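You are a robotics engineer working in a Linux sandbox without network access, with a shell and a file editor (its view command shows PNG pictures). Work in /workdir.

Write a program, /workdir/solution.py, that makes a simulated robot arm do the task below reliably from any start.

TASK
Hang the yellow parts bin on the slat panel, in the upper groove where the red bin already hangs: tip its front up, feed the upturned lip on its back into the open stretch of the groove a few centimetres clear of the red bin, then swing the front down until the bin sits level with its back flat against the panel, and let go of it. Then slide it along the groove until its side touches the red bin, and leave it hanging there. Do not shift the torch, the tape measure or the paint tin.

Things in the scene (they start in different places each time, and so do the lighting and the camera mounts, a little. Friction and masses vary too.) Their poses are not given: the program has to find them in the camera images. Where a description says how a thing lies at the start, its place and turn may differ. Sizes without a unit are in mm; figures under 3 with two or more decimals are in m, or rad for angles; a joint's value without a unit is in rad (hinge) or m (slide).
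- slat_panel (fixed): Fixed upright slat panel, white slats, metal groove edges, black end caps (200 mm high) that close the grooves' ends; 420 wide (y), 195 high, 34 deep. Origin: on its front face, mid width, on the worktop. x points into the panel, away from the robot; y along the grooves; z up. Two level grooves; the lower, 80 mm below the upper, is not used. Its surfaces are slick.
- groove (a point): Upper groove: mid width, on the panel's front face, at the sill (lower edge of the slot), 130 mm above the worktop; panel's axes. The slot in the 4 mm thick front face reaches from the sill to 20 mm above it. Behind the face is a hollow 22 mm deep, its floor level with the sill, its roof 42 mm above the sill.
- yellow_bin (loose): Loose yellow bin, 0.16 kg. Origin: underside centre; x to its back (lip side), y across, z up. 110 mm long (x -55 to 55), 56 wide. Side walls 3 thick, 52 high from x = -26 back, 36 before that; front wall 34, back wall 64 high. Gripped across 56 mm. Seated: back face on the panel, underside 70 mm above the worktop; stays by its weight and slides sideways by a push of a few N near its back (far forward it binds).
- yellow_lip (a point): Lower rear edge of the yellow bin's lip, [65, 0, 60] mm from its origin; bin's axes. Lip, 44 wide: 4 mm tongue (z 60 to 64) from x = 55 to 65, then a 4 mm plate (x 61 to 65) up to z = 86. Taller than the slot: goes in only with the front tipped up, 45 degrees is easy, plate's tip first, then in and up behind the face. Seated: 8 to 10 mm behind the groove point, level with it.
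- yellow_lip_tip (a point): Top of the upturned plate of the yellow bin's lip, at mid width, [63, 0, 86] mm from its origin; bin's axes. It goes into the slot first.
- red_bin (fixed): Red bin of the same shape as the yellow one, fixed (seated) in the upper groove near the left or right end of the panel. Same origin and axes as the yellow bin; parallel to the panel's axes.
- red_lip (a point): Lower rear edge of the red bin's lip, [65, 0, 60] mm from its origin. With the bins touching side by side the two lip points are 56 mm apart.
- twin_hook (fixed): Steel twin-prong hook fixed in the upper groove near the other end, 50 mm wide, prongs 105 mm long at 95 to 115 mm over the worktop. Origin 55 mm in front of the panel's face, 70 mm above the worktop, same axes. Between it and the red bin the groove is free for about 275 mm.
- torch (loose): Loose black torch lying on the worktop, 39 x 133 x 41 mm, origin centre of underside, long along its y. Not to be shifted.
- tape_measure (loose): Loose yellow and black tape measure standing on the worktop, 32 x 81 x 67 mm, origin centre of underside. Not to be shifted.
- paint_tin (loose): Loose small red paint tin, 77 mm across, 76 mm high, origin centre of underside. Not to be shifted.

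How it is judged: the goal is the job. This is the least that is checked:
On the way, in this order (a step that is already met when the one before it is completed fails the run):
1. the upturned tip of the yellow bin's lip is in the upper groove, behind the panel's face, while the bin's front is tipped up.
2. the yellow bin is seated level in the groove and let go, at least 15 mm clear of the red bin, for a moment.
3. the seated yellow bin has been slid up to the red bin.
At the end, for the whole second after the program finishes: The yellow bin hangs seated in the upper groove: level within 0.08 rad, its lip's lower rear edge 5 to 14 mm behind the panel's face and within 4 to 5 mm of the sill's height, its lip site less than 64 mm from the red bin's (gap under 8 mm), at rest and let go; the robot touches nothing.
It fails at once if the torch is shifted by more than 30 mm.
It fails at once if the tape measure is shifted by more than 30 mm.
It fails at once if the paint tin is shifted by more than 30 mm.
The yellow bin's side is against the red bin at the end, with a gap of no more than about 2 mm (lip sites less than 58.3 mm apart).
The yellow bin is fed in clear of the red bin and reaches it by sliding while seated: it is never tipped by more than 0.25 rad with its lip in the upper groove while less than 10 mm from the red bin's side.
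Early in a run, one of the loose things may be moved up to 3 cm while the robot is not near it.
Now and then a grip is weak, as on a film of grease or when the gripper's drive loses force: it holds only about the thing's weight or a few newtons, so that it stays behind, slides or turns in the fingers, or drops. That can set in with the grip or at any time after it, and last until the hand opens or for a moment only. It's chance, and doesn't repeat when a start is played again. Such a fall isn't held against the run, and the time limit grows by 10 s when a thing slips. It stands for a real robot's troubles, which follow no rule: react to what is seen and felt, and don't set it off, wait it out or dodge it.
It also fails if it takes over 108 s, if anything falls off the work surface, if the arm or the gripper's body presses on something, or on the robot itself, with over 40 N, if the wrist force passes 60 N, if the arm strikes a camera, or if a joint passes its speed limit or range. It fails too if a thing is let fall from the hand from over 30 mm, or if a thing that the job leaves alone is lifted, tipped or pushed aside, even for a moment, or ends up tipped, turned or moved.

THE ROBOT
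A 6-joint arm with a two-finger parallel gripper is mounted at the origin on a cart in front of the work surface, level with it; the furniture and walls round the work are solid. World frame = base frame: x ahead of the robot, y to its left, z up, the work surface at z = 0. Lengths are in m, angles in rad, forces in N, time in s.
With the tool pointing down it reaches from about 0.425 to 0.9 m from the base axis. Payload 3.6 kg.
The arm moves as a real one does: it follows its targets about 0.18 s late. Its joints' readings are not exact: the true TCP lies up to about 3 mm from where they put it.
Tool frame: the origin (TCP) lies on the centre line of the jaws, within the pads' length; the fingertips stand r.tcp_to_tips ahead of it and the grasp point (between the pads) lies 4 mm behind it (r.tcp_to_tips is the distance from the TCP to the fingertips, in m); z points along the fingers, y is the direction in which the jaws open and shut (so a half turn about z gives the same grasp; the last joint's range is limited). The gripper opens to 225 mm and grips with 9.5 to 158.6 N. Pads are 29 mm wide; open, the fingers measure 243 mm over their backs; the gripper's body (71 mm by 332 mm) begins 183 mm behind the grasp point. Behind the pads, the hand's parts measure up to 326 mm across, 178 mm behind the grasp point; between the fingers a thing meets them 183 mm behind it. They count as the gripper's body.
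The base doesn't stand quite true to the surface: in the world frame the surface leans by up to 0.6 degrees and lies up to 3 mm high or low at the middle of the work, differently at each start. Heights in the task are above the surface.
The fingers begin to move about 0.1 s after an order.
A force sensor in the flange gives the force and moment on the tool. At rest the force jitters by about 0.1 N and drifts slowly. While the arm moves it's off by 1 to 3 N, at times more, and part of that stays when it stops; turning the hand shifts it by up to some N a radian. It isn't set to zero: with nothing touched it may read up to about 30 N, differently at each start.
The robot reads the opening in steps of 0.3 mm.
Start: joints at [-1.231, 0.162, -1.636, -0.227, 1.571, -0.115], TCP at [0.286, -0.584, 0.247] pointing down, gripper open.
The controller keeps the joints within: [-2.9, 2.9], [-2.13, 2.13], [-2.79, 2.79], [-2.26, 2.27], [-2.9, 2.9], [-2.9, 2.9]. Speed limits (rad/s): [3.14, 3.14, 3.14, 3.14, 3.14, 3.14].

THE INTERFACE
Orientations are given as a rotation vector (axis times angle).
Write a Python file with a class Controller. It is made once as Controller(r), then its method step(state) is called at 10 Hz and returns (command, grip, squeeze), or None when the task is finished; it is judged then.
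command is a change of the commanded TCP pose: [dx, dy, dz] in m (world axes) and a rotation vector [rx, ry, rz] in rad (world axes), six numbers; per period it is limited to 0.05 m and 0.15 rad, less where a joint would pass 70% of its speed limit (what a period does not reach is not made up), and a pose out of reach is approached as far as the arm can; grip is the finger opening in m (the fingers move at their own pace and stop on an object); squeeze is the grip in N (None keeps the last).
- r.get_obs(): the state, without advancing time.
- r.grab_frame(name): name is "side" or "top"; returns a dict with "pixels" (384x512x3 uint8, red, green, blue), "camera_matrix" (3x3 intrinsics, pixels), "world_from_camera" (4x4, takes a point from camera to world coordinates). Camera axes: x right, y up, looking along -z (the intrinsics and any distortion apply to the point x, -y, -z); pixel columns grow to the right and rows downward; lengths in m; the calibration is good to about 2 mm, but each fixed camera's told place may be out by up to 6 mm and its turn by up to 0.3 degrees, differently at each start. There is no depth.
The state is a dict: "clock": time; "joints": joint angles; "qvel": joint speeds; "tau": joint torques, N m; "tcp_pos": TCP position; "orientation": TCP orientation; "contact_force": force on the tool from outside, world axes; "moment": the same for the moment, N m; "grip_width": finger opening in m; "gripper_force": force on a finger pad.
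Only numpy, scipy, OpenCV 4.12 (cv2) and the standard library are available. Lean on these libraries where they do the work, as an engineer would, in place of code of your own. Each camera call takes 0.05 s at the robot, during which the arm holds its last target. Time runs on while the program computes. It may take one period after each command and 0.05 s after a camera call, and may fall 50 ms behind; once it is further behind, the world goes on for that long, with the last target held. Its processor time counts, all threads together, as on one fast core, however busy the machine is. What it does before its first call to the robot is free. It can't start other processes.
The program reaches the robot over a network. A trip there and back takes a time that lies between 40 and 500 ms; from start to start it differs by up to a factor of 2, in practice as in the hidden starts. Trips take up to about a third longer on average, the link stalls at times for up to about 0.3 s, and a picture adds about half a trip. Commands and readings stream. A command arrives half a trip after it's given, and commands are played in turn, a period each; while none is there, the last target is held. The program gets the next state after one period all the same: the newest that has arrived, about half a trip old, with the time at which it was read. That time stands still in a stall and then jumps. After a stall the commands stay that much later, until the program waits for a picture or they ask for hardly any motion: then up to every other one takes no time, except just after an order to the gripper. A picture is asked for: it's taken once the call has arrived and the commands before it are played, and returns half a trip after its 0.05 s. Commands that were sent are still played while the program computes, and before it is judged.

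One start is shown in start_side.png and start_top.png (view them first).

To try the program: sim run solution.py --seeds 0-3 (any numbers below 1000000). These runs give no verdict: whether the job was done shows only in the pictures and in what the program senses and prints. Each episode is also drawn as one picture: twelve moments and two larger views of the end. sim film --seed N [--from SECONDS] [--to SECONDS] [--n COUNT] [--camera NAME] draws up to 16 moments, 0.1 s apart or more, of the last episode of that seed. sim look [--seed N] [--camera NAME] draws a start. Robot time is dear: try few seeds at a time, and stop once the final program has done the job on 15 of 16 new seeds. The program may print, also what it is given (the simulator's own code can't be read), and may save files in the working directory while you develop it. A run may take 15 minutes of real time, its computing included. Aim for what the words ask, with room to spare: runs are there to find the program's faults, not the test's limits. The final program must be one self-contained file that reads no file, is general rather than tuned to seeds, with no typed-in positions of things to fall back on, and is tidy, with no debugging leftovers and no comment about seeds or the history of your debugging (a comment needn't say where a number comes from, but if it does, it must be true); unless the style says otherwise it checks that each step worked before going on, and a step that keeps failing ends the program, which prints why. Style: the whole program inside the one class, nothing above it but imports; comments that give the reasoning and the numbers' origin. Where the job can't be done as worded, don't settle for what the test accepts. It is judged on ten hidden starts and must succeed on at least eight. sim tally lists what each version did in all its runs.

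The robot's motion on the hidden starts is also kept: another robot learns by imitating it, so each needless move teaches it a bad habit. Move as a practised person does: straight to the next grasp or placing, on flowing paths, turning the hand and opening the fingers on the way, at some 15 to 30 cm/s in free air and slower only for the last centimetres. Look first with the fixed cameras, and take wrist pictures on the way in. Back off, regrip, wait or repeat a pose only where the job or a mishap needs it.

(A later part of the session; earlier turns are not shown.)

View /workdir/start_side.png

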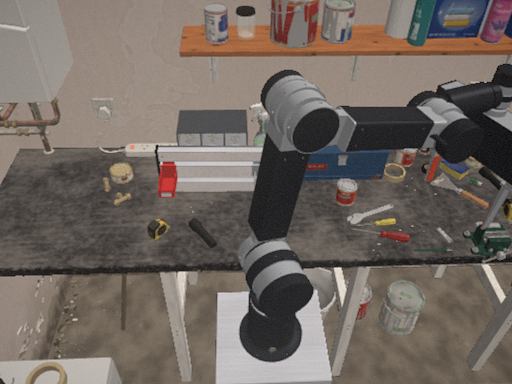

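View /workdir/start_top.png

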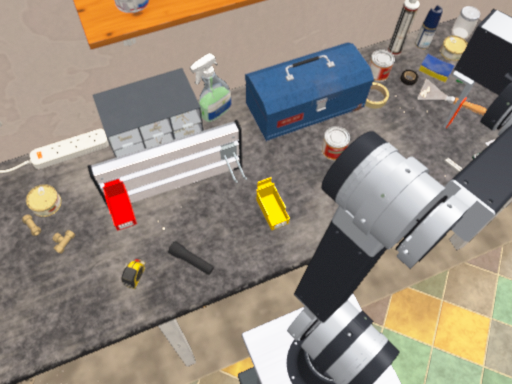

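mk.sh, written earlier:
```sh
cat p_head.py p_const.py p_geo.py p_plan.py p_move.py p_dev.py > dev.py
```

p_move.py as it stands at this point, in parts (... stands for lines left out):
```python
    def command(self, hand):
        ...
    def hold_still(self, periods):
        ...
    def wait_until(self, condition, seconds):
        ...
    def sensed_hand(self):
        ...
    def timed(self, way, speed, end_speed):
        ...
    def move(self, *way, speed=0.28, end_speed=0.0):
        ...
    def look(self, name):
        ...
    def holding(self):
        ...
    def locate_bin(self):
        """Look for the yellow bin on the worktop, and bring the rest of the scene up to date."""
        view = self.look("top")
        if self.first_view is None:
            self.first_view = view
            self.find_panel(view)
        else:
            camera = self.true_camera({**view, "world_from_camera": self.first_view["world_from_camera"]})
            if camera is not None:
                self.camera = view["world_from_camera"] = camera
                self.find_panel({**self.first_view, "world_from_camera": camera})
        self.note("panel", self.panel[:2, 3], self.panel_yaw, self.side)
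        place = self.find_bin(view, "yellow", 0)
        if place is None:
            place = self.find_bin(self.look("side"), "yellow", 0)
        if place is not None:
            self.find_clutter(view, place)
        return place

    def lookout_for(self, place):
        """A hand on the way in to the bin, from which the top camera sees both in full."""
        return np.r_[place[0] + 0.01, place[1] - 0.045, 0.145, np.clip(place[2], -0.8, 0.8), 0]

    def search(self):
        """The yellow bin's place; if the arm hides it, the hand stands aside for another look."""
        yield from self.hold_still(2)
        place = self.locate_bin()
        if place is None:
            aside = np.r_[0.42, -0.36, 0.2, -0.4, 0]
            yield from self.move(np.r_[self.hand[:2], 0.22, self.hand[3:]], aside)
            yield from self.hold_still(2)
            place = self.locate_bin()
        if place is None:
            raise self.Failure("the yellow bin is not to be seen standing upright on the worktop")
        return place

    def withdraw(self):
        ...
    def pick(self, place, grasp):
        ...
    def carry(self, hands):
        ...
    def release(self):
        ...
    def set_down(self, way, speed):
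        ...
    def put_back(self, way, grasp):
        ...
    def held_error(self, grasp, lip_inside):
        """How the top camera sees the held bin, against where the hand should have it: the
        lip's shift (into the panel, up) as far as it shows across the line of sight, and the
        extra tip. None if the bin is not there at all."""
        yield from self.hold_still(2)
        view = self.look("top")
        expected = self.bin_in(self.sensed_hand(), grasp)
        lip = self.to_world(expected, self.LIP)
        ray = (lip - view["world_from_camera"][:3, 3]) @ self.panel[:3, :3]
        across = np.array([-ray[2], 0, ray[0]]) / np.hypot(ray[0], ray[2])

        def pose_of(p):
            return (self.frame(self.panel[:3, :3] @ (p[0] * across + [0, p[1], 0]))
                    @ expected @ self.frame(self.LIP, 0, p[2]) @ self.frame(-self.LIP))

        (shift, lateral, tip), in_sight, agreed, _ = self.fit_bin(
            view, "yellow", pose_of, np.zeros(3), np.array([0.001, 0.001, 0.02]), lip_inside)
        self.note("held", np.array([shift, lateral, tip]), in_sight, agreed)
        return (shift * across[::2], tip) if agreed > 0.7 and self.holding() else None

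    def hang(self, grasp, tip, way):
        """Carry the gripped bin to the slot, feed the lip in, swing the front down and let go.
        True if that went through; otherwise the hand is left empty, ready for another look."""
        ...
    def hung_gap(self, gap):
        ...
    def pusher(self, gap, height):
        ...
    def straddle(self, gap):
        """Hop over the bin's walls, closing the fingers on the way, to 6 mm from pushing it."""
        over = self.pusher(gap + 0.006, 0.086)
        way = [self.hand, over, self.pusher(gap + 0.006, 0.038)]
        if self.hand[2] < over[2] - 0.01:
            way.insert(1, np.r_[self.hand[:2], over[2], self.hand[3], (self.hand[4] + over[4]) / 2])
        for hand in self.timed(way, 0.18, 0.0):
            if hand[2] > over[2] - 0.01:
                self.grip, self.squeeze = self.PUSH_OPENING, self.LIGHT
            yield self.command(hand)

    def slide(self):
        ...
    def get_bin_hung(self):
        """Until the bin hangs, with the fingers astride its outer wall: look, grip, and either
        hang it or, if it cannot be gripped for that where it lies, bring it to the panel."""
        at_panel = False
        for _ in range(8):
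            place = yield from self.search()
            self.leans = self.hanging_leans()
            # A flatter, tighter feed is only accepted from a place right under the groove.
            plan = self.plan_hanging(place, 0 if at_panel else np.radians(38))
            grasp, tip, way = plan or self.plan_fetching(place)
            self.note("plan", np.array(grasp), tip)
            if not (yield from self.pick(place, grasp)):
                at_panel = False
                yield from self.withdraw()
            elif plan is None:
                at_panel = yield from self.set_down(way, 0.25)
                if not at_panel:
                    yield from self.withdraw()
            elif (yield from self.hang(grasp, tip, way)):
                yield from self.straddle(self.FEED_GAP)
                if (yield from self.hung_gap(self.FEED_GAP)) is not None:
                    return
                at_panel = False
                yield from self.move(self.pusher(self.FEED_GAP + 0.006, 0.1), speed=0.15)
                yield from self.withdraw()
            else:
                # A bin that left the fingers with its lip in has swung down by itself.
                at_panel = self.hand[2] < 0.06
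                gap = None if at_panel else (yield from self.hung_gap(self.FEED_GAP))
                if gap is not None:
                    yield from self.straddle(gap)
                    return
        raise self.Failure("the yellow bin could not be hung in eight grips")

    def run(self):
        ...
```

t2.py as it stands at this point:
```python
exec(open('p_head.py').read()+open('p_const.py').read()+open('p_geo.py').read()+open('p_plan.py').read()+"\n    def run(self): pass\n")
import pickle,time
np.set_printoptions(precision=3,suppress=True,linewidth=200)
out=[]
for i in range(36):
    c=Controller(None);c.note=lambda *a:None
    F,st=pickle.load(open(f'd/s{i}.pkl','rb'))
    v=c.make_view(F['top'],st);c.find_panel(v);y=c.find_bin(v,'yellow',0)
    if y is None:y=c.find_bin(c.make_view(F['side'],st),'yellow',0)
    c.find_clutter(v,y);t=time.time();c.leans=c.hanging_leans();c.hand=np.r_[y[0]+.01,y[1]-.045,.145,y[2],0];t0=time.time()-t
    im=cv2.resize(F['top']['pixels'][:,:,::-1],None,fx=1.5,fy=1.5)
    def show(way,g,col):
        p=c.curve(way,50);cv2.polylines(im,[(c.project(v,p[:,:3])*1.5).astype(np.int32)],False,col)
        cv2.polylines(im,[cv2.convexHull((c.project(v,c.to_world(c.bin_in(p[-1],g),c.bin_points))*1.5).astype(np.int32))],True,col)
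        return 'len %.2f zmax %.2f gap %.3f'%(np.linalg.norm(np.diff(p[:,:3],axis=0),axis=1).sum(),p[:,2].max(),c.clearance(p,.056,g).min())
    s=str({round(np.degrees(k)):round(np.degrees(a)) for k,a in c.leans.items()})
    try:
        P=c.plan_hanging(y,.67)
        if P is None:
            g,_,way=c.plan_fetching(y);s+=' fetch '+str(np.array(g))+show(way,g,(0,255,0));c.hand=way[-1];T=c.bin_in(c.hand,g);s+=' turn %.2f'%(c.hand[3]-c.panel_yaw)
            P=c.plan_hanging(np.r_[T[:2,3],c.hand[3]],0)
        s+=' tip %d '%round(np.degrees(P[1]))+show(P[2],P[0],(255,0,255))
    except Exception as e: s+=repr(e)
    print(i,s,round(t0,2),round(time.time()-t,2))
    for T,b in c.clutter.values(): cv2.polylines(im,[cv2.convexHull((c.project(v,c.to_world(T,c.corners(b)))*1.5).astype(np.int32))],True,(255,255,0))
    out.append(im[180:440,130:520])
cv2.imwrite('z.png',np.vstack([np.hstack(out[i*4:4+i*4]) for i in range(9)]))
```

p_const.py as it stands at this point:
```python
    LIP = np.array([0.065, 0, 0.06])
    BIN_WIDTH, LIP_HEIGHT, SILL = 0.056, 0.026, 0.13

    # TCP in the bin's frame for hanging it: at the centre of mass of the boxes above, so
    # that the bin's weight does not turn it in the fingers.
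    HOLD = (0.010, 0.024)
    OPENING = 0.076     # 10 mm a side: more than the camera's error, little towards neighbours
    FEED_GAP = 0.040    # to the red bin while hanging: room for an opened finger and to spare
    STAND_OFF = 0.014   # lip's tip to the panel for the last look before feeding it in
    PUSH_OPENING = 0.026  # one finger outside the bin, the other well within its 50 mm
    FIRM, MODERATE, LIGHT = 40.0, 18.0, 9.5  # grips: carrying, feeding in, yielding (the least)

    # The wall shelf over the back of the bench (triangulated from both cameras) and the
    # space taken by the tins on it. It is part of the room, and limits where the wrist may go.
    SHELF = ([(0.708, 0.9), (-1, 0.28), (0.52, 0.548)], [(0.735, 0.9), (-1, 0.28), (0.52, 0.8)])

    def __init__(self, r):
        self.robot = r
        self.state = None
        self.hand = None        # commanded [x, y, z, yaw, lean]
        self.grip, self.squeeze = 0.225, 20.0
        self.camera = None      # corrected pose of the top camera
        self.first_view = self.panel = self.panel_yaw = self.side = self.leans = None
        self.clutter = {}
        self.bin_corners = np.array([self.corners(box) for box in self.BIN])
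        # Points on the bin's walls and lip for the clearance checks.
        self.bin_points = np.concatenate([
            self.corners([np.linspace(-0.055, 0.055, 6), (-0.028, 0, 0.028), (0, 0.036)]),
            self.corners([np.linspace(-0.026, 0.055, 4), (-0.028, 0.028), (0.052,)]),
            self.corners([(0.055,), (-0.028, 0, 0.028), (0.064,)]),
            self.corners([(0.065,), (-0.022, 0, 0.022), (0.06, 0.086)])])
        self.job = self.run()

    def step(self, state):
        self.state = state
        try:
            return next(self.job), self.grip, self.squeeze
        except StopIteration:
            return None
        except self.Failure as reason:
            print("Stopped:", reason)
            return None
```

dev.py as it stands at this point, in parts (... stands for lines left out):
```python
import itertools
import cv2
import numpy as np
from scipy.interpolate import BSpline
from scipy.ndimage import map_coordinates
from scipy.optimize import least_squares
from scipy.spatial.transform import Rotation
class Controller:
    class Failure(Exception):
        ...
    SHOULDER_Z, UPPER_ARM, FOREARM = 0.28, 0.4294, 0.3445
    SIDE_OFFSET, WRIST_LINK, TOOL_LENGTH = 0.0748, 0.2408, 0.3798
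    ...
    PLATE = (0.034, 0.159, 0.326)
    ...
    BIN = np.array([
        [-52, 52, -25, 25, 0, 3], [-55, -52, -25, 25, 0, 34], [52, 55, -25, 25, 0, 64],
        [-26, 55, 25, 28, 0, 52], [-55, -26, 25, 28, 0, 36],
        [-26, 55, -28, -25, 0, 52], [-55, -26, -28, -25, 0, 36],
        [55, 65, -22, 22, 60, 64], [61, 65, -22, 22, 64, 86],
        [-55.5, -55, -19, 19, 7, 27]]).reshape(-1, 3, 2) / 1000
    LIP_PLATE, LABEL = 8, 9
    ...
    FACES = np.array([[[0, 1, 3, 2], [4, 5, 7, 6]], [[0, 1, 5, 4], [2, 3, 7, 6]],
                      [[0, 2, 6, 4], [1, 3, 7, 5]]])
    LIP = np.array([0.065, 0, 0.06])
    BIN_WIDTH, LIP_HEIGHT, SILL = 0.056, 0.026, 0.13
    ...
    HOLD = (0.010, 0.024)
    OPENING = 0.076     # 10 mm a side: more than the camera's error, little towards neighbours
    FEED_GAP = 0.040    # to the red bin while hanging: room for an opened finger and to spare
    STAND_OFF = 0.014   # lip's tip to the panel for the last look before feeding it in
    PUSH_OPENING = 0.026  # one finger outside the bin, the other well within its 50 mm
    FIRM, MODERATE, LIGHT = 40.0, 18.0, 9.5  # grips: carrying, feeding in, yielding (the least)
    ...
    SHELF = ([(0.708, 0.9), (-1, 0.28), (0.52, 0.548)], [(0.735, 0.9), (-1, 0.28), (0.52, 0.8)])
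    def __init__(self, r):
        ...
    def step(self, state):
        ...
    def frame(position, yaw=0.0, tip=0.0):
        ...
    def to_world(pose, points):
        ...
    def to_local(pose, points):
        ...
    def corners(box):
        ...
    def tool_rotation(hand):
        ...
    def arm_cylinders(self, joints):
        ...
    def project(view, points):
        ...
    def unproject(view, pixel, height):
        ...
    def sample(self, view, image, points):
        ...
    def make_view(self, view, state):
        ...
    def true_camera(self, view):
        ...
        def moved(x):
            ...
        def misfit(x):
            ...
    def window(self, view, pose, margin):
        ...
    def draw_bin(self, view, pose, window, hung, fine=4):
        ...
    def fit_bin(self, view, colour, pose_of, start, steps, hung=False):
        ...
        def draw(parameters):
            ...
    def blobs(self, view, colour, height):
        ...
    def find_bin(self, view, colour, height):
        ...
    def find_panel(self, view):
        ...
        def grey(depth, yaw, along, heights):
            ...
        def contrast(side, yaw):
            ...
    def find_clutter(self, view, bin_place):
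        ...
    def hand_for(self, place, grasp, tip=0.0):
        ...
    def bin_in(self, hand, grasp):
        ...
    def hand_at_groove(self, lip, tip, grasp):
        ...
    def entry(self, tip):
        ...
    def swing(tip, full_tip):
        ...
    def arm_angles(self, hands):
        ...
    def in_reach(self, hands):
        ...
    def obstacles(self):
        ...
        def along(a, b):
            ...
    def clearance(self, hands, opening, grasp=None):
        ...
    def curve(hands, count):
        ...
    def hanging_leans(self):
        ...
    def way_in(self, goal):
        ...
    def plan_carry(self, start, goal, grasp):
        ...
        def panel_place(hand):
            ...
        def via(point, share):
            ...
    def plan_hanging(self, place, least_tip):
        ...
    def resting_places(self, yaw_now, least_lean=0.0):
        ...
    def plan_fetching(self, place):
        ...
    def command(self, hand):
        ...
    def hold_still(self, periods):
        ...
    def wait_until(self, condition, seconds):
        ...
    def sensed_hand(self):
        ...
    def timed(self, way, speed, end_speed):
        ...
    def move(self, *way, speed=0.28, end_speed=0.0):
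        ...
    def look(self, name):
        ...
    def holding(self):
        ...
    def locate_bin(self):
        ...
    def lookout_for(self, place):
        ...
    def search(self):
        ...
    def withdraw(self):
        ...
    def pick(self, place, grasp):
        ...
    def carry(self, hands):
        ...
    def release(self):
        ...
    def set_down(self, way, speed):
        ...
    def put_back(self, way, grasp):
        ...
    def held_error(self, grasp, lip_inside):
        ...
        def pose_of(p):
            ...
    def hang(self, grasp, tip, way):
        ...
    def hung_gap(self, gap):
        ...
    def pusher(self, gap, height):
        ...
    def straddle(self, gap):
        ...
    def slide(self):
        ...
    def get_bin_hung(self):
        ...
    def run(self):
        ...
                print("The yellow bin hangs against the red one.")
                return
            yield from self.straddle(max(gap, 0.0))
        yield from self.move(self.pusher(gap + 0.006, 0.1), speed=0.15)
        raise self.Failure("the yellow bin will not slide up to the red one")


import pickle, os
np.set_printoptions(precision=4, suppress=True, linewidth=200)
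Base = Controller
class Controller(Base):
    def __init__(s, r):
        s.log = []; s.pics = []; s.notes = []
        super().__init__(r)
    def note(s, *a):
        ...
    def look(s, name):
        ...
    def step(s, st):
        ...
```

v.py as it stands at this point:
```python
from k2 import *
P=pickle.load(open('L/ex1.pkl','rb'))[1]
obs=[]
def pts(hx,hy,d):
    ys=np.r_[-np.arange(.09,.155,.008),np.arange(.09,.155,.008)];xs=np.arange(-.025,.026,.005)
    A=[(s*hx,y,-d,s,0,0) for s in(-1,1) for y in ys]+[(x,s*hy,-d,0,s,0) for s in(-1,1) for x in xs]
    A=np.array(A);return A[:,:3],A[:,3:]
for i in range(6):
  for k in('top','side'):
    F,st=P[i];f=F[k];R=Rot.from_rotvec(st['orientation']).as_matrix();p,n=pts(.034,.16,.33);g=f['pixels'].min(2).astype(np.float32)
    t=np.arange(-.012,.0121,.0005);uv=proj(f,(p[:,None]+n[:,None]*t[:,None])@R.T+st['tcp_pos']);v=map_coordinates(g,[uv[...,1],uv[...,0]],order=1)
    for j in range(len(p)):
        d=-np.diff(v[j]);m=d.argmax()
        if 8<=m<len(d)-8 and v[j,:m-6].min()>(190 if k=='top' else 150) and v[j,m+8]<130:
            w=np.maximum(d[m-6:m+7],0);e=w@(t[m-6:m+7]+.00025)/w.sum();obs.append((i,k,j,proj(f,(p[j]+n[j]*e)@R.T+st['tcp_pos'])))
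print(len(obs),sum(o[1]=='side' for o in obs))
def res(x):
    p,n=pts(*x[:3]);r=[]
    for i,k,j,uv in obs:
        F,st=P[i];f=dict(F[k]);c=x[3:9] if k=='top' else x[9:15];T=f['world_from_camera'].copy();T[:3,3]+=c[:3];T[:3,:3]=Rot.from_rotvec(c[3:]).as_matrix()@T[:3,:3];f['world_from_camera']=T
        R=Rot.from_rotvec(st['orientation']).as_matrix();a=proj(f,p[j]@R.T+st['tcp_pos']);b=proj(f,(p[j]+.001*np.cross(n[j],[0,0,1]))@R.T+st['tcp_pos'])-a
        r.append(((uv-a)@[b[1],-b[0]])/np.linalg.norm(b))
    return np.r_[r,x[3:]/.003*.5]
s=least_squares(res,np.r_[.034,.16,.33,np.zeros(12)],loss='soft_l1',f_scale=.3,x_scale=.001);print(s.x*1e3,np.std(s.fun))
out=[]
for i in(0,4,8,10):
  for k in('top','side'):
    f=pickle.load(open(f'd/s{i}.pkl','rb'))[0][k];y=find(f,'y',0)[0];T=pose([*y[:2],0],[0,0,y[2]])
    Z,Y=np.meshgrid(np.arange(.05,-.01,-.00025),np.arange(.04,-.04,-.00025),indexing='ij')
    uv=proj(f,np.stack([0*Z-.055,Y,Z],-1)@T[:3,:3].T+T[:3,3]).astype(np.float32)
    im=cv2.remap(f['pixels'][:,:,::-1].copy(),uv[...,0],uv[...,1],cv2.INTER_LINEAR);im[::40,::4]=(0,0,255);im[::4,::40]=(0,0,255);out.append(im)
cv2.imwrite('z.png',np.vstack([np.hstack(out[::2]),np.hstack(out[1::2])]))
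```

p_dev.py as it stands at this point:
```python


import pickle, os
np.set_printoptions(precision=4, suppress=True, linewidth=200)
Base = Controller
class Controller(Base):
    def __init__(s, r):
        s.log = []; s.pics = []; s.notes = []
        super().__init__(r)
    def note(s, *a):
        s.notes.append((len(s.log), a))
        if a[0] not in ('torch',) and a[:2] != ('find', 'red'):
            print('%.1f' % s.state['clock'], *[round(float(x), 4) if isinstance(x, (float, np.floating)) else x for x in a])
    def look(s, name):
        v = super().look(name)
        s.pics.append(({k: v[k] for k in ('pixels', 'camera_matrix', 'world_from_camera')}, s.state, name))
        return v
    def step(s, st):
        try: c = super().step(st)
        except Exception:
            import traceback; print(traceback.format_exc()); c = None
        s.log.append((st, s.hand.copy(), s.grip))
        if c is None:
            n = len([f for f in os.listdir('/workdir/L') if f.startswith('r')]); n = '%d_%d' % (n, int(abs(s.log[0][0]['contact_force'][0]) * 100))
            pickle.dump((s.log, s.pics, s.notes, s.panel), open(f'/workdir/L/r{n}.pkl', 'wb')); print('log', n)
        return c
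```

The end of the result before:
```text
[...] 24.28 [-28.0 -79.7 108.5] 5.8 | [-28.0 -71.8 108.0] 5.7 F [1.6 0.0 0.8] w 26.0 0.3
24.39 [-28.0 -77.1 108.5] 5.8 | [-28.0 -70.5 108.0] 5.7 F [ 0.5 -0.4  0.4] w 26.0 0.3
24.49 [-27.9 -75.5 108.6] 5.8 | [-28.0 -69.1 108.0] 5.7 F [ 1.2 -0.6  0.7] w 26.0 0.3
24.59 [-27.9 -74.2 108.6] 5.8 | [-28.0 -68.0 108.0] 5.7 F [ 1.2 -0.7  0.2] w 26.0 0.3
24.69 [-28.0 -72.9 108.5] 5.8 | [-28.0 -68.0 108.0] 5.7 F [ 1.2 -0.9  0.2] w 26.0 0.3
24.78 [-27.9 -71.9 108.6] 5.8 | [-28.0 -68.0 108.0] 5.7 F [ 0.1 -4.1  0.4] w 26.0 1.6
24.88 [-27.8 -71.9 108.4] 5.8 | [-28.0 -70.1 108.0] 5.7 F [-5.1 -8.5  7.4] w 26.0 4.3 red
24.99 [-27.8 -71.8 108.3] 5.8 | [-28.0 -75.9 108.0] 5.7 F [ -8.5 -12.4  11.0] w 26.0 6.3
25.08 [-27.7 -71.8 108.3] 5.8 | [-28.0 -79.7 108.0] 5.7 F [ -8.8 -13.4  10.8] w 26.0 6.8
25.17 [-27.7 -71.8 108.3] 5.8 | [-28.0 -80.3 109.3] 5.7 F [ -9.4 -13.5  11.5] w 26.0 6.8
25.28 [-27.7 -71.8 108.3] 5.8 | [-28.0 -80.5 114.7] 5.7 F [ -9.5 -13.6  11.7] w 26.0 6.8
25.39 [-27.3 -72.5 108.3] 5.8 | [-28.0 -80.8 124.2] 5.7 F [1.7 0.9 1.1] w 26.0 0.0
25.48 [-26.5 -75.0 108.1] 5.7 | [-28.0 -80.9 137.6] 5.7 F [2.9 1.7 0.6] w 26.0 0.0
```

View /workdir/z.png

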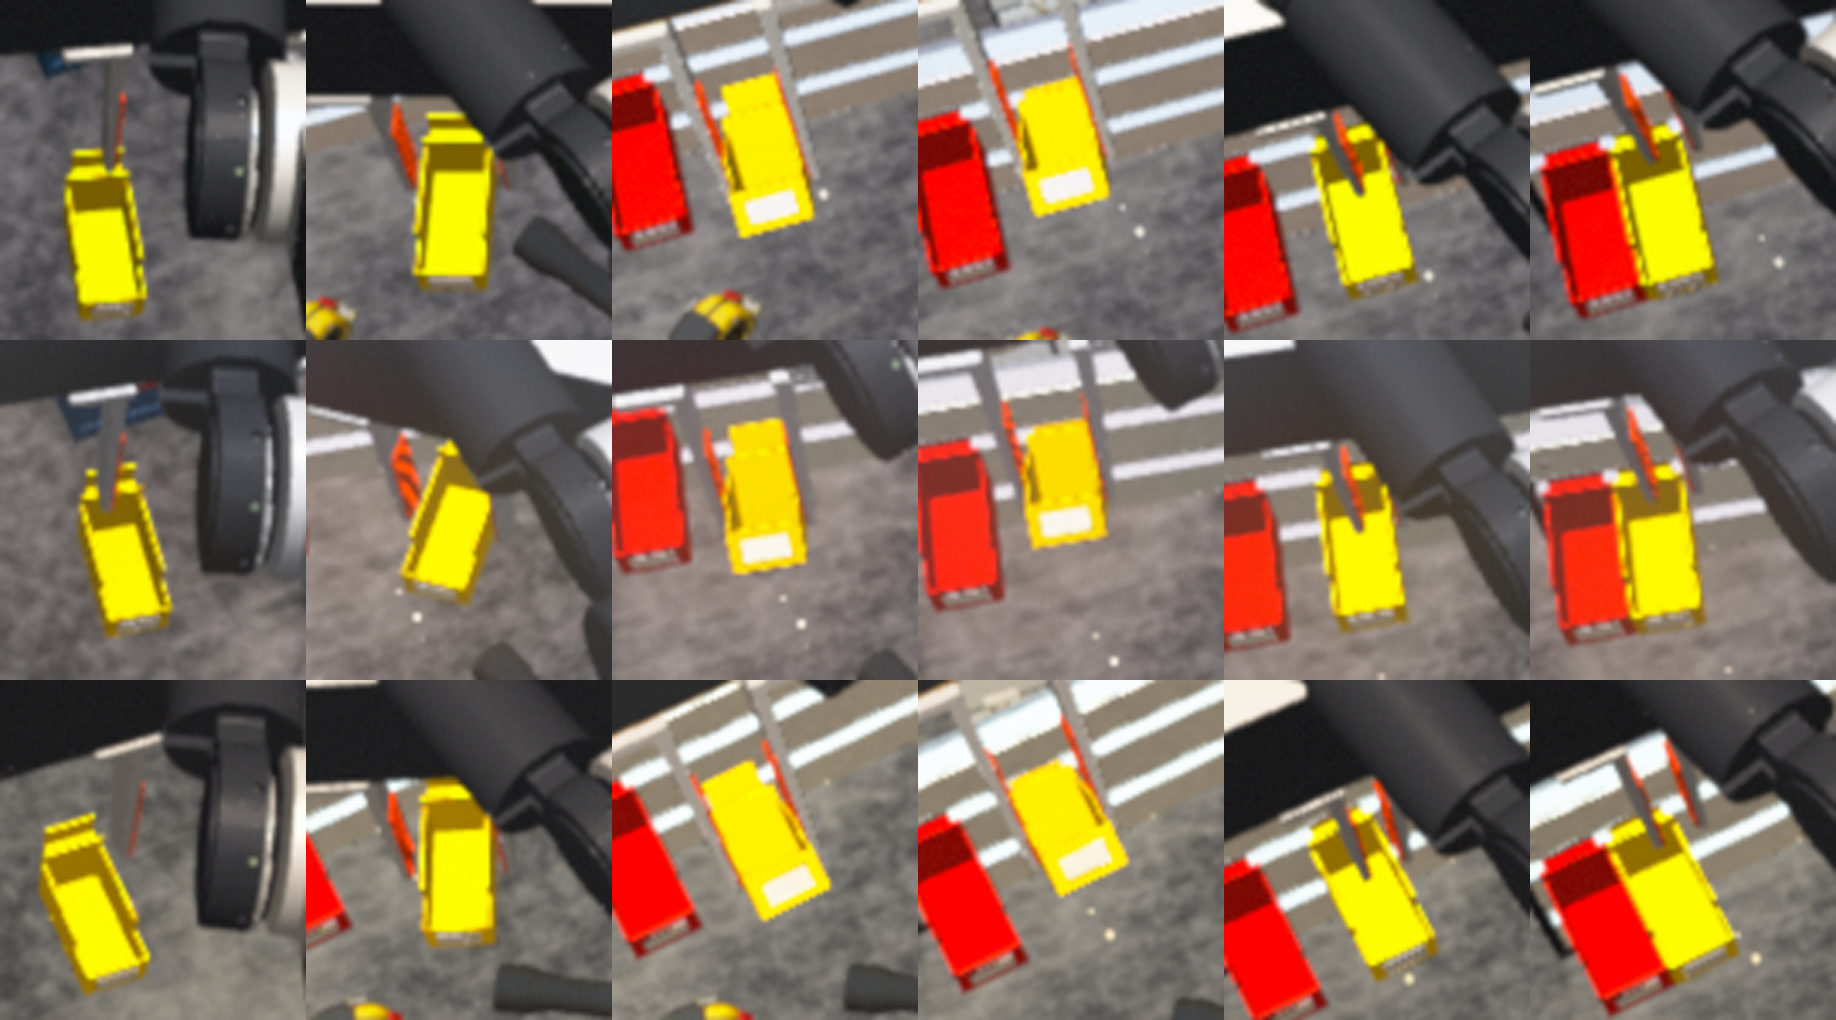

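```bash
cd /workdir; python3 - <<'E'
s=open('p_geo.py').read()
s+='''
    def find_tin(self, view):
        """[x, y] of the paint tin, or None: its white lid is a bright disc in a plan at its
        height, with red showing just before it."""
        x, y = np.meshgrid(np.arange(0.36, 0.78, 0.004), np.arange(-0.48, -0.04, 0.004), indexing="ij")
        points = np.stack([x, y, np.full_like(x, 0.076)], -1)
        white = self.sample(view, view["pixels"].min(2) * view["seen"], points)
        red = self.sample(view, view["red"], points - [0.036, 0, 0.04])
        radius = np.hypot(*np.mgrid[-14:15, -14:15]) * 0.004
        disc, ring = radius < 0.036, (radius > 0.042) & (radius < 0.054)
        score = cv2.filter2D(white, -1, disc / disc.sum() - ring / ring.sum())
        score *= cv2.dilate(red, np.ones((7, 15))) > 40
        self.note("tin", score.max(), x.flat[score.argmax()], y.flat[score.argmax()])
        return points.reshape(-1, 3)[score.argmax(), :2] if score.max() > 45 else None
'''
open('p_geo.py','w').write(s)
s=open('p_move.py').read()
a=s.index('''        if place is None:
            place = self.find_bin(self.look("side")''');b=s.index("    def lookout_for")
s=s[:a]+'''        # The side camera sees the paint tin, and the bin when the elbow hides it from above.
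        if place is None or self.tin is None or np.linalg.norm(self.tin - place[:2]) < 0.17:
            side_view = self.look("side")
            tin, from_side = self.find_tin(side_view), self.find_bin(side_view, "yellow", 0)
            place = from_side if place is None else place
            if tin is not None:  # the bin shows by how much the two cameras disagree
                self.tin = tin if from_side is None else tin + (place - from_side)[:2]
        if place is not None:
            self.find_clutter(view, place)
            if self.tin is not None:  # a box round it, with a flat side towards the bin
                facing = np.arctan2(*(place[:2] - self.tin)[::-1])
                self.clutter["tin"] = (self.frame([*self.tin, 0], facing),
                                       [(-0.041, 0.041), (-0.036, 0.036), (0, 0.076)])
        return place

'''+s[b:]
s=s.replace('''        (shift, lateral, tip), in_sight, agreed, _ = self.fit_bin(
            view, "yellow", pose_of, np.zeros(3), np.array([0.001, 0.001, 0.02]), lip_inside)
''','''        if lip_inside:  # the slat above the slot hides the tip
            slat = self.to_world(self.panel, self.corners([(0,), (-0.2, 0.2), (0.147, 0.195)]))
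            outline = cv2.convexHull(np.round(self.project(view, slat)).astype(np.int32))
            cv2.fillConvexPoly(view["seen"], outline, 0)
        (shift, lateral, tip), in_sight, agreed, _ = self.fit_bin(
            view, "yellow", pose_of, np.zeros(3), np.array([0.001, 0.001, 0.02]))
''')
s=s.replace("gap + 0.006","gap + 0.009").replace("GAP + 0.006","GAP + 0.009").replace("to 6 mm from pushing","to 9 mm from pushing")
open('p_move.py','w').write(s)
s=open('p_const.py').read()
s=s.replace("self.leans = None","self.leans = self.tin = None")
open('p_const.py','w').write(s)
E
sh mk.sh; cat > t4.py <<'E'
exec(open('dev.py').read().split('import pickle, os')[0])
import pickle,time
out=[]
class R:
    def grab_frame(s,n): return F[n]
    def get_obs(s): return st
for i in range(36):
    F,st=pickle.load(open(f'd/s{i}.pkl','rb'));c=Controller(R());N=[];c.note=lambda *a:N.append(a)
    y=c.locate_bin();c.leans=c.hanging_leans();c.hand=c.lookout_for(y);t=time.time()
    try:
        P=c.plan_hanging(y,.66) or c.plan_fetching(y);O=c.clutter.get('tin');c.obstacles=lambda:[O];p=c.curve(P[2],40)
        s=(np.round(P[0],3),round(P[1],2),c.clearance(p[0],.076).round(3),c.clearance(p,.056,P[0]).min().round(3))
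    except Exception as e:s=e
    print(i,[np.round(n[1:],3) for n in N if n[0]=='tin'],*[s],round(time.time()-t,2))
    im=cv2.resize(F['top']['pixels'][:,:,::-1],None,fx=2,fy=2)
    if c.tin is not None:
        a=np.linspace(0,6.3,30);cv2.polylines(im,[(c.project(F['top'],np.c_[c.tin[0]+.0385*np.cos(a),c.tin[1]+.0385*np.sin(a),0*a+.076])*2).astype(np.int32)],True,(0,255,0))
    out.append(im[200:450,500:780])
cv2.imwrite('z.png',np.vstack([np.hstack(out[i*6:6+i*6]) for i in range(6)]))
E
python3 t4.py | sed 's/array//g;s/np.float64//g'
```

View /workdir/z.png

```text
0 [([114.444,   0.548,  -0.296])] (([0.01 , 0.034, 0.   ]), 0.0, ([0.097]), (0.106)) 0.11
1 [([132.388,   0.6  ,  -0.348])] (([0.01 , 0.034, 0.   ]), 0.0, ([0.153]), (0.153)) 0.11
2 [([136.371,   0.596,  -0.356])] (([0.01 , 0.034, 0.   ]), 0.0, ([0.144]), (0.144)) 0.1
3 [([114.652,   0.544,  -0.3  ])] (([0.01 , 0.034, 0.   ]), 0.0, ([0.11]), (0.107)) 0.16
4 [([121.885,   0.568,  -0.348])] (([0.01 , 0.034, 0.   ]), 0.0, ([0.092]), (0.094)) 0.1
5 [([128.296,   0.568,  -0.328])] (([0.01 , 0.024, 0.471]), (0.73), ([0.098]), (0.098)) 0.04
6 [([102.314,   0.52 ,  -0.244])] (([-0.04 ,  0.022,  0.   ]), 0.0, ([0.142]), (0.142)) 0.6
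7 [([134.915,   0.6  ,  -0.316])] (([0.01 , 0.024, 0.524]), (0.73), ([0.017]), (0.024)) 0.06
8 [([112.542,   0.56 ,  -0.344])] (([0.01 , 0.034, 0.   ]), 0.0, ([0.154]), (0.154)) 0.18
9 [([122.373,   0.564,  -0.324])] (([0.01 , 0.034, 0.   ]), 0.0, ([0.089]), (0.086)) 0.13
10 [([98.169,  0.556, -0.324])] (([0.01 , 0.034, 0.   ]), 0.0, ([0.159]), (0.12)) 0.09
11 [([98.407,  0.572, -0.38 ])] (([0.01 , 0.034, 0.   ]), 0.0, ([0.154]), (0.154)) 0.14
12 [([105.872,   0.56 ,  -0.348])] (([0.01 , 0.034, 0.   ]), 0.0, ([0.19]), (0.19)) 0.1
13 [([130.491,   0.58 ,  -0.348])] (([0.01 , 0.034, 0.   ]), 0.0, ([0.138]), (0.112)) 0.1
14 [([127.846,   0.588,  -0.36 ])] (([0.01 , 0.034, 0.   ]), 0.0, ([0.165]), (0.165)) 0.1
15 [([116.168,   0.524,  -0.312])] (([0.01 , 0.034, 0.   ]), 0.0, ([0.053]), (0.035)) 0.1
16 [([119.842,   0.6  ,  -0.344])] (([0.01 , 0.034, 0.   ]), 0.0, ([0.111]), (0.114)) 0.11
17 [([138.173,   0.588,  -0.324])] (([0.01 , 0.024, 0.506]), (0.73), ([0.06]), (0.07)) 0.06
18 [([105.603,   0.536,  -0.204])] (([0.01 , 0.034, 0.   ]), 0.0, ([0.084]), (0.094)) 0.37
19 [([106.695,   0.564,  -0.308])] (([-0.01 ,  0.034,  0.   ]), 0.0, ([0.168]), (0.168)) 0.62
20 [([103.693,   0.568,  -0.32 ])] (([0.01 , 0.034, 0.   ]), 0.0, ([0.042]), (0.033)) 0.16
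21 [([105.001,   0.584,  -0.352])] (([-0.02 ,  0.022,  0.   ]), 0.0, ([0.124]), (0.128)) 0.33
22 [([139.217,   0.56 ,  -0.344])] (([0.01 , 0.034, 0.   ]), 0.0, ([0.145]), (0.145)) 0.21
23 [([98.445,  0.556, -0.348])] (([0.01 , 0.034, 0.   ]), 0.0, ([0.15]), (0.15)) 0.16
24 [([128.033,   0.572,  -0.32 ])] (([0.01 , 0.034, 0.   ]), 0.0, ([0.072]), (0.081)) 0.1
25 [([119.567,   0.588,  -0.296])] (([0.01 , 0.034, 0.   ]), 0.0, ([0.095]), (0.098)) 0.14
26 [([118.776,   0.572,  -0.348])] (([-0.02 ,  0.022,  0.   ]), 0.0, ([0.155]), (0.155)) 0.43
27 [([117.067,   0.544,  -0.348])] (([0.01 , 0.034, 0.   ]), 0.0, ([0.138]), (0.142)) 0.1
28 [([117.439,   0.556,  -0.332])] (([0.01 , 0.034, 0.   ]), 0.0, ([0.052]), (0.056)) 0.18
29 [([114.681,   0.592,  -0.34 ])] (([0.01 , 0.024, 0.524]), (0.79), ([0.033]), (0.041)) 0.06
30 [([106.083,   0.488,  -0.248])] (([-0.05 ,  0.022,  0.   ]), 0.0, ([0.125]), (0.129)) 0.3
31 [([129.063,   0.576,  -0.324])] (([0.01 , 0.034, 0.   ]), 0.0, ([0.123]), (0.117)) 0.1
32 [([120.112,   0.56 ,  -0.36 ])] (([0.01 , 0.034, 0.   ]), 0.0, ([0.115]), (0.116)) 0.13
33 [([118.502,   0.588,  -0.324])] (([0.01 , 0.034, 0.   ]), 0.0, ([0.144]), (0.144)) 0.33
34 [([116.03 ,   0.56 ,  -0.384])] (([0.01 , 0.024, 0.471]), (0.73), ([0.096]), (0.096)) 0.06
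35 [([136.814,   0.584,  -0.356])] (([0.01 , 0.034, 0.   ]), 0.0, ([0.053]), (0.027)) 0.1
```

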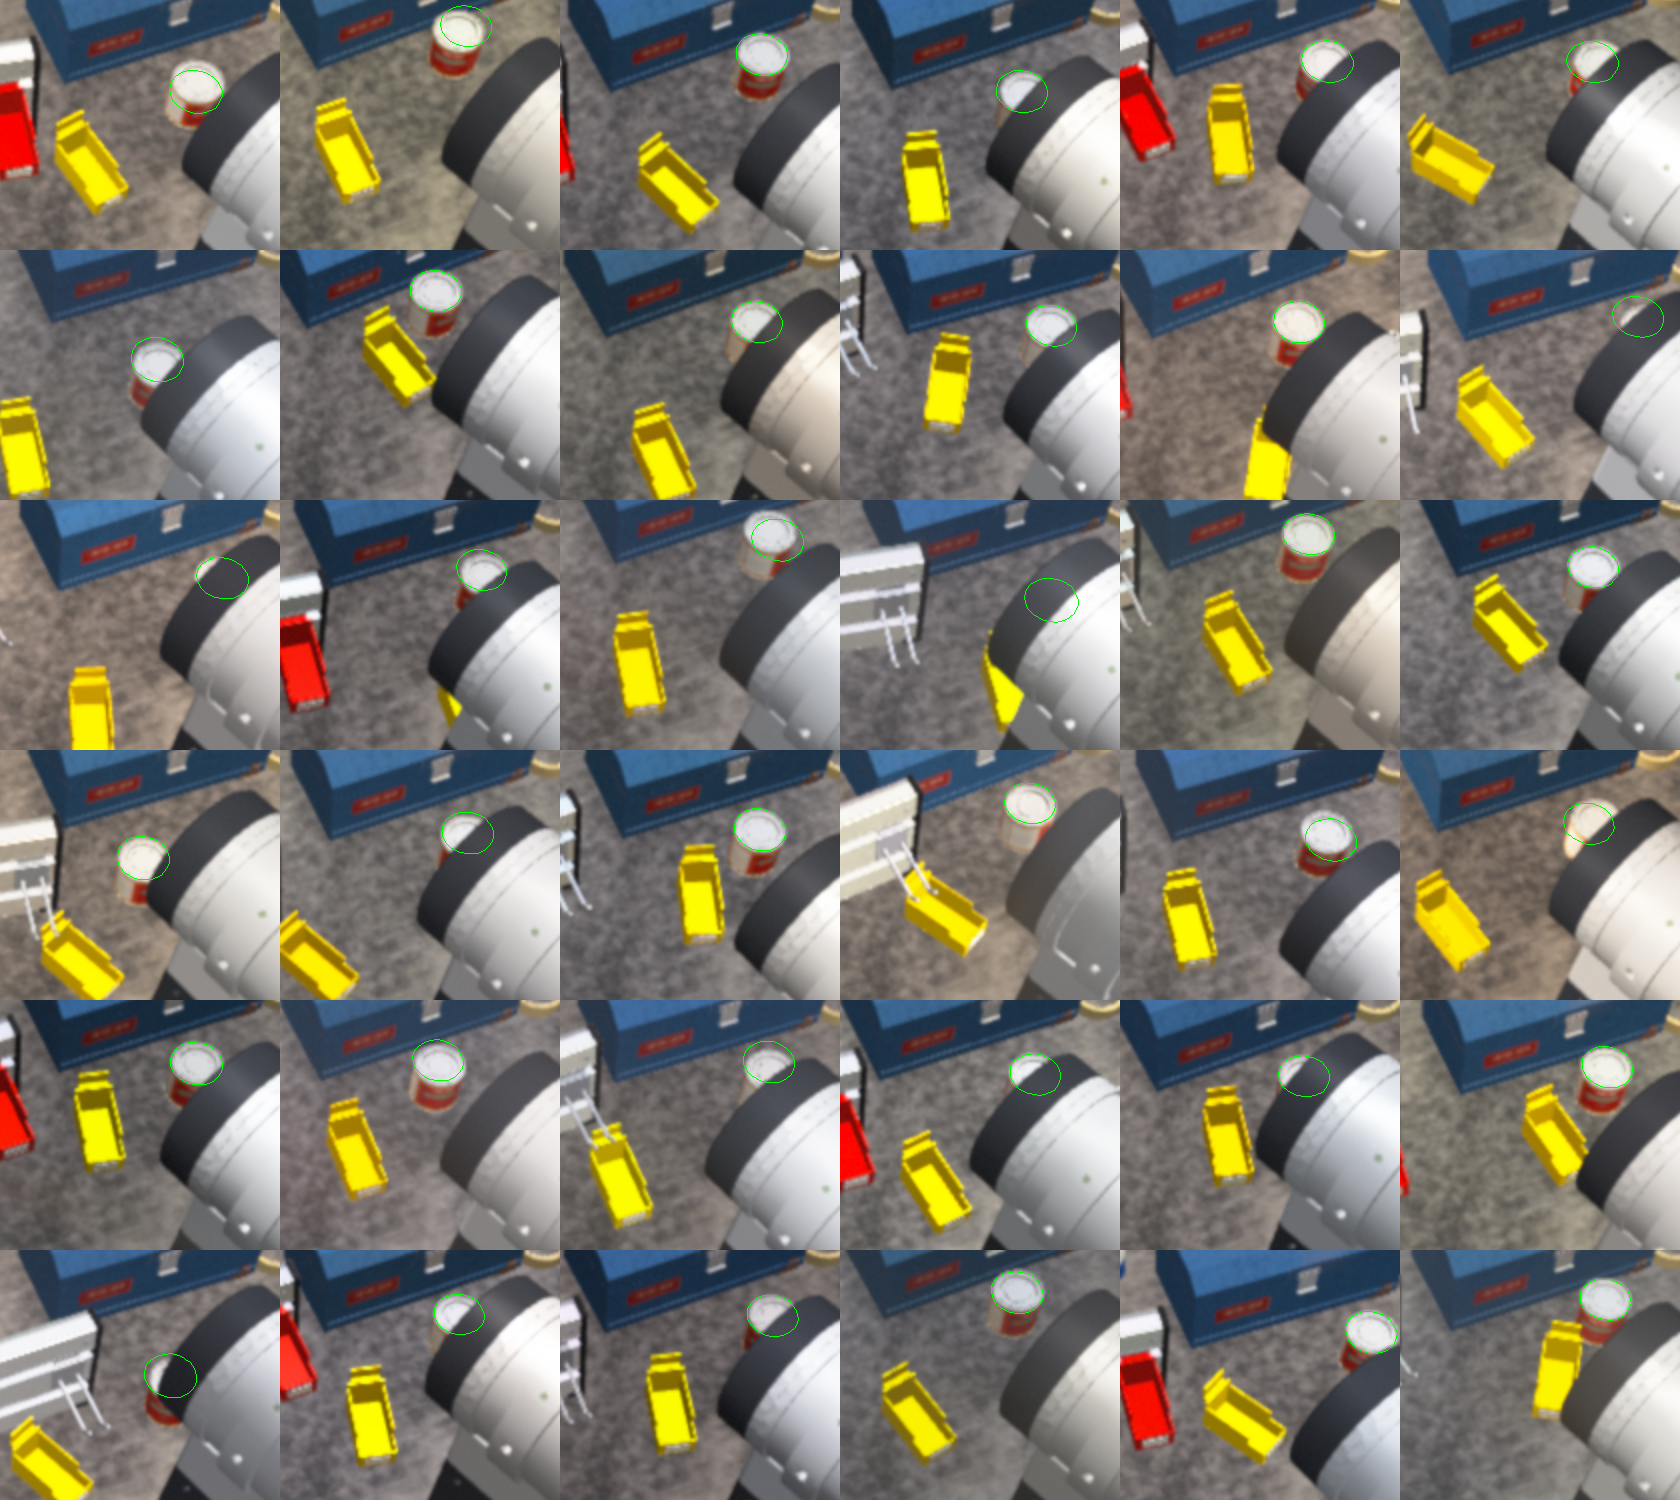

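```bash
cd /workdir; sed -i "s/not in ('torch',)/not in ('torch','feed','swing','release','push')/" p_dev.py; sh mk.sh; sim run dev.py --seeds 6,7,20,22,29,30 | grep -v drawn
```

```text
seed 6: ran (55.8 s, 2.89 s of it while the program computed)
  peaks (forces smoothed over 0.04 s; joint_speed as a share of its limit): {'wrist_N': 24.11, 'joint_speed': 0.44}
  printed:
    0.3 panel [0.5841 0.3799] -0.0408 -1
    0.3 find yellow [ 0.4567 -0.0106 -0.1482] 1.0 0.9415 [334, 1351]
    0.8 tin 102.5035 0.52 -0.244
    4.5 panel [0.5823 0.3803] -0.0404 -1
    4.5 find yellow [ 0.4788 -0.0119 -0.1524] 0.8795 0.9421 [280, 1093]
    4.5 plan [-0.05   0.022  0.   ] 0.0
    7.7 gripped 0.0557 39.9986
    12.1 panel [0.5836 0.3772] -0.0397 -1
    12.1 find yellow [ 0.4894  0.1946 -0.3372] 0.2532 0.9197 [78, 290]
    12.1 find yellow [ 0.4487  0.2562 -1.3181] 0.7902 0.241 [1360, 1468]
    12.8 tin 102.239 0.52 -0.244
    12.8 find yellow [ 0.5025  0.1983 -0.3514] 0.4666 0.9057 [34, 241]
    12.8 plan [0.01   0.024  0.4363] 0.7854
    16.6 gripped 0.0562 39.5205
    19.6 held [-0.0069 -0.0014 -0.0032] 0.9228 0.8984
    19.6 SLIP
    26.2 panel [0.5869 0.3762] -0.0397 -1
    26.2 find yellow [ 0.4829  0.194  -0.3194] 0.806 0.9602 [215, 757]
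    26.2 plan [0.01   0.024  0.4538] 0.7854
    28.6 gripped 0.056 39.929
    31.4 held [ 0.0024 -0.0019 -0.1007] 0.9289 0.9129
    31.4 SLIP
    37.6 panel [0.5863 0.3766] -0.0411 -1
    37.6 find yellow [ 0.5004  0.1923 -0.4841] 0.6948 0.9562 [163, 609]
    37.6 plan [0.01   0.024  0.4538] 0.7854
    40.0 gripped 0.056 39.9235
    42.9 held [-0.0021 -0.0008  0.0021] 0.9186 0.9121
    45.3 held [ 0.0006  0.0002 -0.0334] 0.7529 0.9132
    50.9 hung -0.0018 0.0414 0.8333 0.9342
    52.7 red True 0.003
    54.4 hung -0.0017 0.0001 0.9328 0.9245
    The yellow bin hangs against the red one.
    log 10_693
seed 7: ran (24.89 s, 0.67 s of it while the program computed)
  peaks (forces smoothed over 0.04 s; joint_speed as a share of its limit): {'wrist_N': 18.08, 'joint_speed': 0.43}
  printed:
    0.2 panel [0.6261 0.0288] -0.1006 1
    0.2 find yellow [ 0.5407 -0.226   0.1082] 0.9824 0.95 [639, 1903]
    0.7 tin 134.7905 0.6 -0.316
    0.7 find yellow [ 0.537  -0.2202  0.105 ] 1.0 0.8157 [396, 933]
    4.0 panel [0.6245 0.0297] -0.1003 1
    4.0 find yellow [ 0.5389 -0.2255  0.1393] 0.2239 0.7866 [444, 854]
    4.0 find yellow [ 0.4095  0.3551 -2.6445] 1.0 0.1904 [709, 709]
    4.5 tin 120.9341 0.596 -0.316
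    4.5 find yellow [ 0.5229 -0.2278  0.1064] 0.9967 0.799 [352, 905]
    4.5 plan [0.01   0.024  0.5061] 0.733
    7.5 gripped 0.056 39.9758
    11.3 held [-0.0025  0.0024 -0.0048] 0.9127 0.9217
    13.9 held [ 0.0023  0.0029 -0.0739] 0.7277 0.9294
    19.6 hung -0.0021 0.0409 0.4821 0.9036
    21.8 red True 0.003
    23.5 hung -0.0018 0.0002 0.7366 0.9337
    The yellow bin hangs against the red one.
    log 6_369
seed 20: ran (29.52 s, 1.09 s of it while the program computed)
  peaks (forces smoothed over 0.04 s; joint_speed as a share of its limit): {'wrist_N': 13.95, 'joint_speed': 0.44}
  printed:
    0.2 panel [0.581  0.2011] 0.0152 -1
    0.2 find yellow [ 0.482  -0.1648  0.4438] 1.0 0.9011 [643, 1330]
    0.7 tin 104.7696 0.584 -0.352
    0.7 find yellow [ 0.4887 -0.1593  0.4456] 0.6607 0.9413 [72, 351]
    4.2 panel [0.5763 0.2085] 0.0155 -1
    4.2 find yellow [ 0.4773 -0.1792  0.4402] 0.8975 0.9427 [414, 904]
    4.2 plan [-0.02   0.022  0.   ] 0.0
    7.0 gripped 0.056 39.9998
    11.9 panel [0.5778 0.2052] 0.0169 -1
    11.9 find yellow [ 0.4928  0.0974 -0.4166] 0.5115 0.9148 [122, 347]
    11.9 plan [0.01   0.024  0.3491] 0.6807
    14.1 gripped 0.056 39.8853
    16.6 held [-0.003   0.0005 -0.0048] 0.8451 0.911
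    19.2 held [-0.0001  0.0007 -0.0193] 0.6831 0.9325
    24.6 hung -0.0013 0.0407 0.8075 0.9408
    26.4 red True 0.003
    28.1 hung -0.0015 -0.0001 0.9077 0.9333
    The yellow bin hangs against the red one.
    log 7_1470
seed 22: ran (17.13 s, 4.15 s of it while the program computed)
  peaks (forces smoothed over 0.04 s; joint_speed as a share of its limit): {'wrist_N': 18.46, 'joint_speed': 0.22}
  printed:
    0.4 panel [0.6012 0.3249] 0.0551 -1
    0.4 find yellow [ 0.51   -0.2055 -0.3037] 1.0 0.9327 [409, 1483]
    1.0 tin 103.4236 0.568 -0.32
    1.0 find yellow [ 0.5062 -0.1992 -0.2981] 1.0 0.8838 [171, 700]
    4.3 panel [0.5987 0.3309] 0.0588 -1
    4.3 find yellow [ 0.5093 -0.1982 -0.3022] 0.6702 0.9474 [197, 769]
    5.1 tin 67.9505 0.564 -0.32
    5.1 find yellow [ 0.5062 -0.1992 -0.2982] 1.0 0.8754 [171, 720]
    5.1 plan [0.01  0.034 0.   ] 0.0
    7.7 gripped 0.056 39.9273
    12.3 panel [0.6005 0.3279] 0.058 -1
    12.3 find yellow [ 0.536   0.2125 -0.2192] 0.6259 0.9457 [156, 613]
    Stopped: there is no clear way to grip the yellow bin and bring it to the panel
    log 5_571
seed 29: ran (23.63 s, 0.67 s of it while the program computed)
  peaks (forces smoothed over 0.04 s; joint_speed as a share of its limit): {'wrist_N': 10.71, 'joint_speed': 0.44}
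  printed:
    0.2 panel [0.6073 0.0389] -0.0728 1
    0.2 find yellow [ 0.5253 -0.2307  0.1282] 0.9739 0.9326 [592, 1772]
    0.7 tin 114.1513 0.592 -0.34
    0.7 find yellow [ 0.521  -0.2302  0.119 ] 1.0 0.8985 [380, 922]
    3.8 panel [0.6082 0.0326] -0.0714 1
    3.8 find yellow [ 0.5262 -0.239   0.1534] 0.3026 0.85 [390, 950]
    3.8 find yellow [0.3998 0.3501 2.499 ] 1.0 0.1417 [500, 511]
    4.3 tin 87.2711 0.588 -0.336
    4.3 find yellow [ 0.5117 -0.2021  0.1207] 1.0 0.8911 [387, 937]
    4.3 plan [0.01   0.024  0.4712] 0.733
    7.2 gripped 0.056 39.7156
    10.9 held [-0.0003 -0.0014  0.0115] 0.8606 0.8923
    13.2 held [ 0.0002  0.0002 -0.0127] 0.7261 0.8939
    18.9 hung -0.0014 0.0376 0.5408 0.917
    20.6 red True 0.003
    22.2 hung -0.0009 -0.0002 0.8269 0.9299
    The yellow bin hangs against the red one.
    log 9_982
seed 30: ran (6.53 s, 0.66 s of it while the program computed)
  peaks (forces smoothed over 0.04 s; joint_speed as a share of its limit): {'wrist_N': 1.3, 'joint_speed': 0.18}
  printed:
    0.3 panel [0.5138 0.2303] 0.0385 -1
    0.3 find yellow [ 0.4215 -0.0359  0.4308] 1.0 0.948 [403, 1430]
    0.8 tin 106.0412 0.488 -0.248
    4.6 panel [0.52   0.2331] 0.0404 -1
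    4.6 find yellow [ 0.4457 -0.0222  0.4304] 0.8355 0.9581 [242, 859]
    Stopped: there is no clear way to grip the yellow bin and bring it to the panel
    log 8_300
6 run
```

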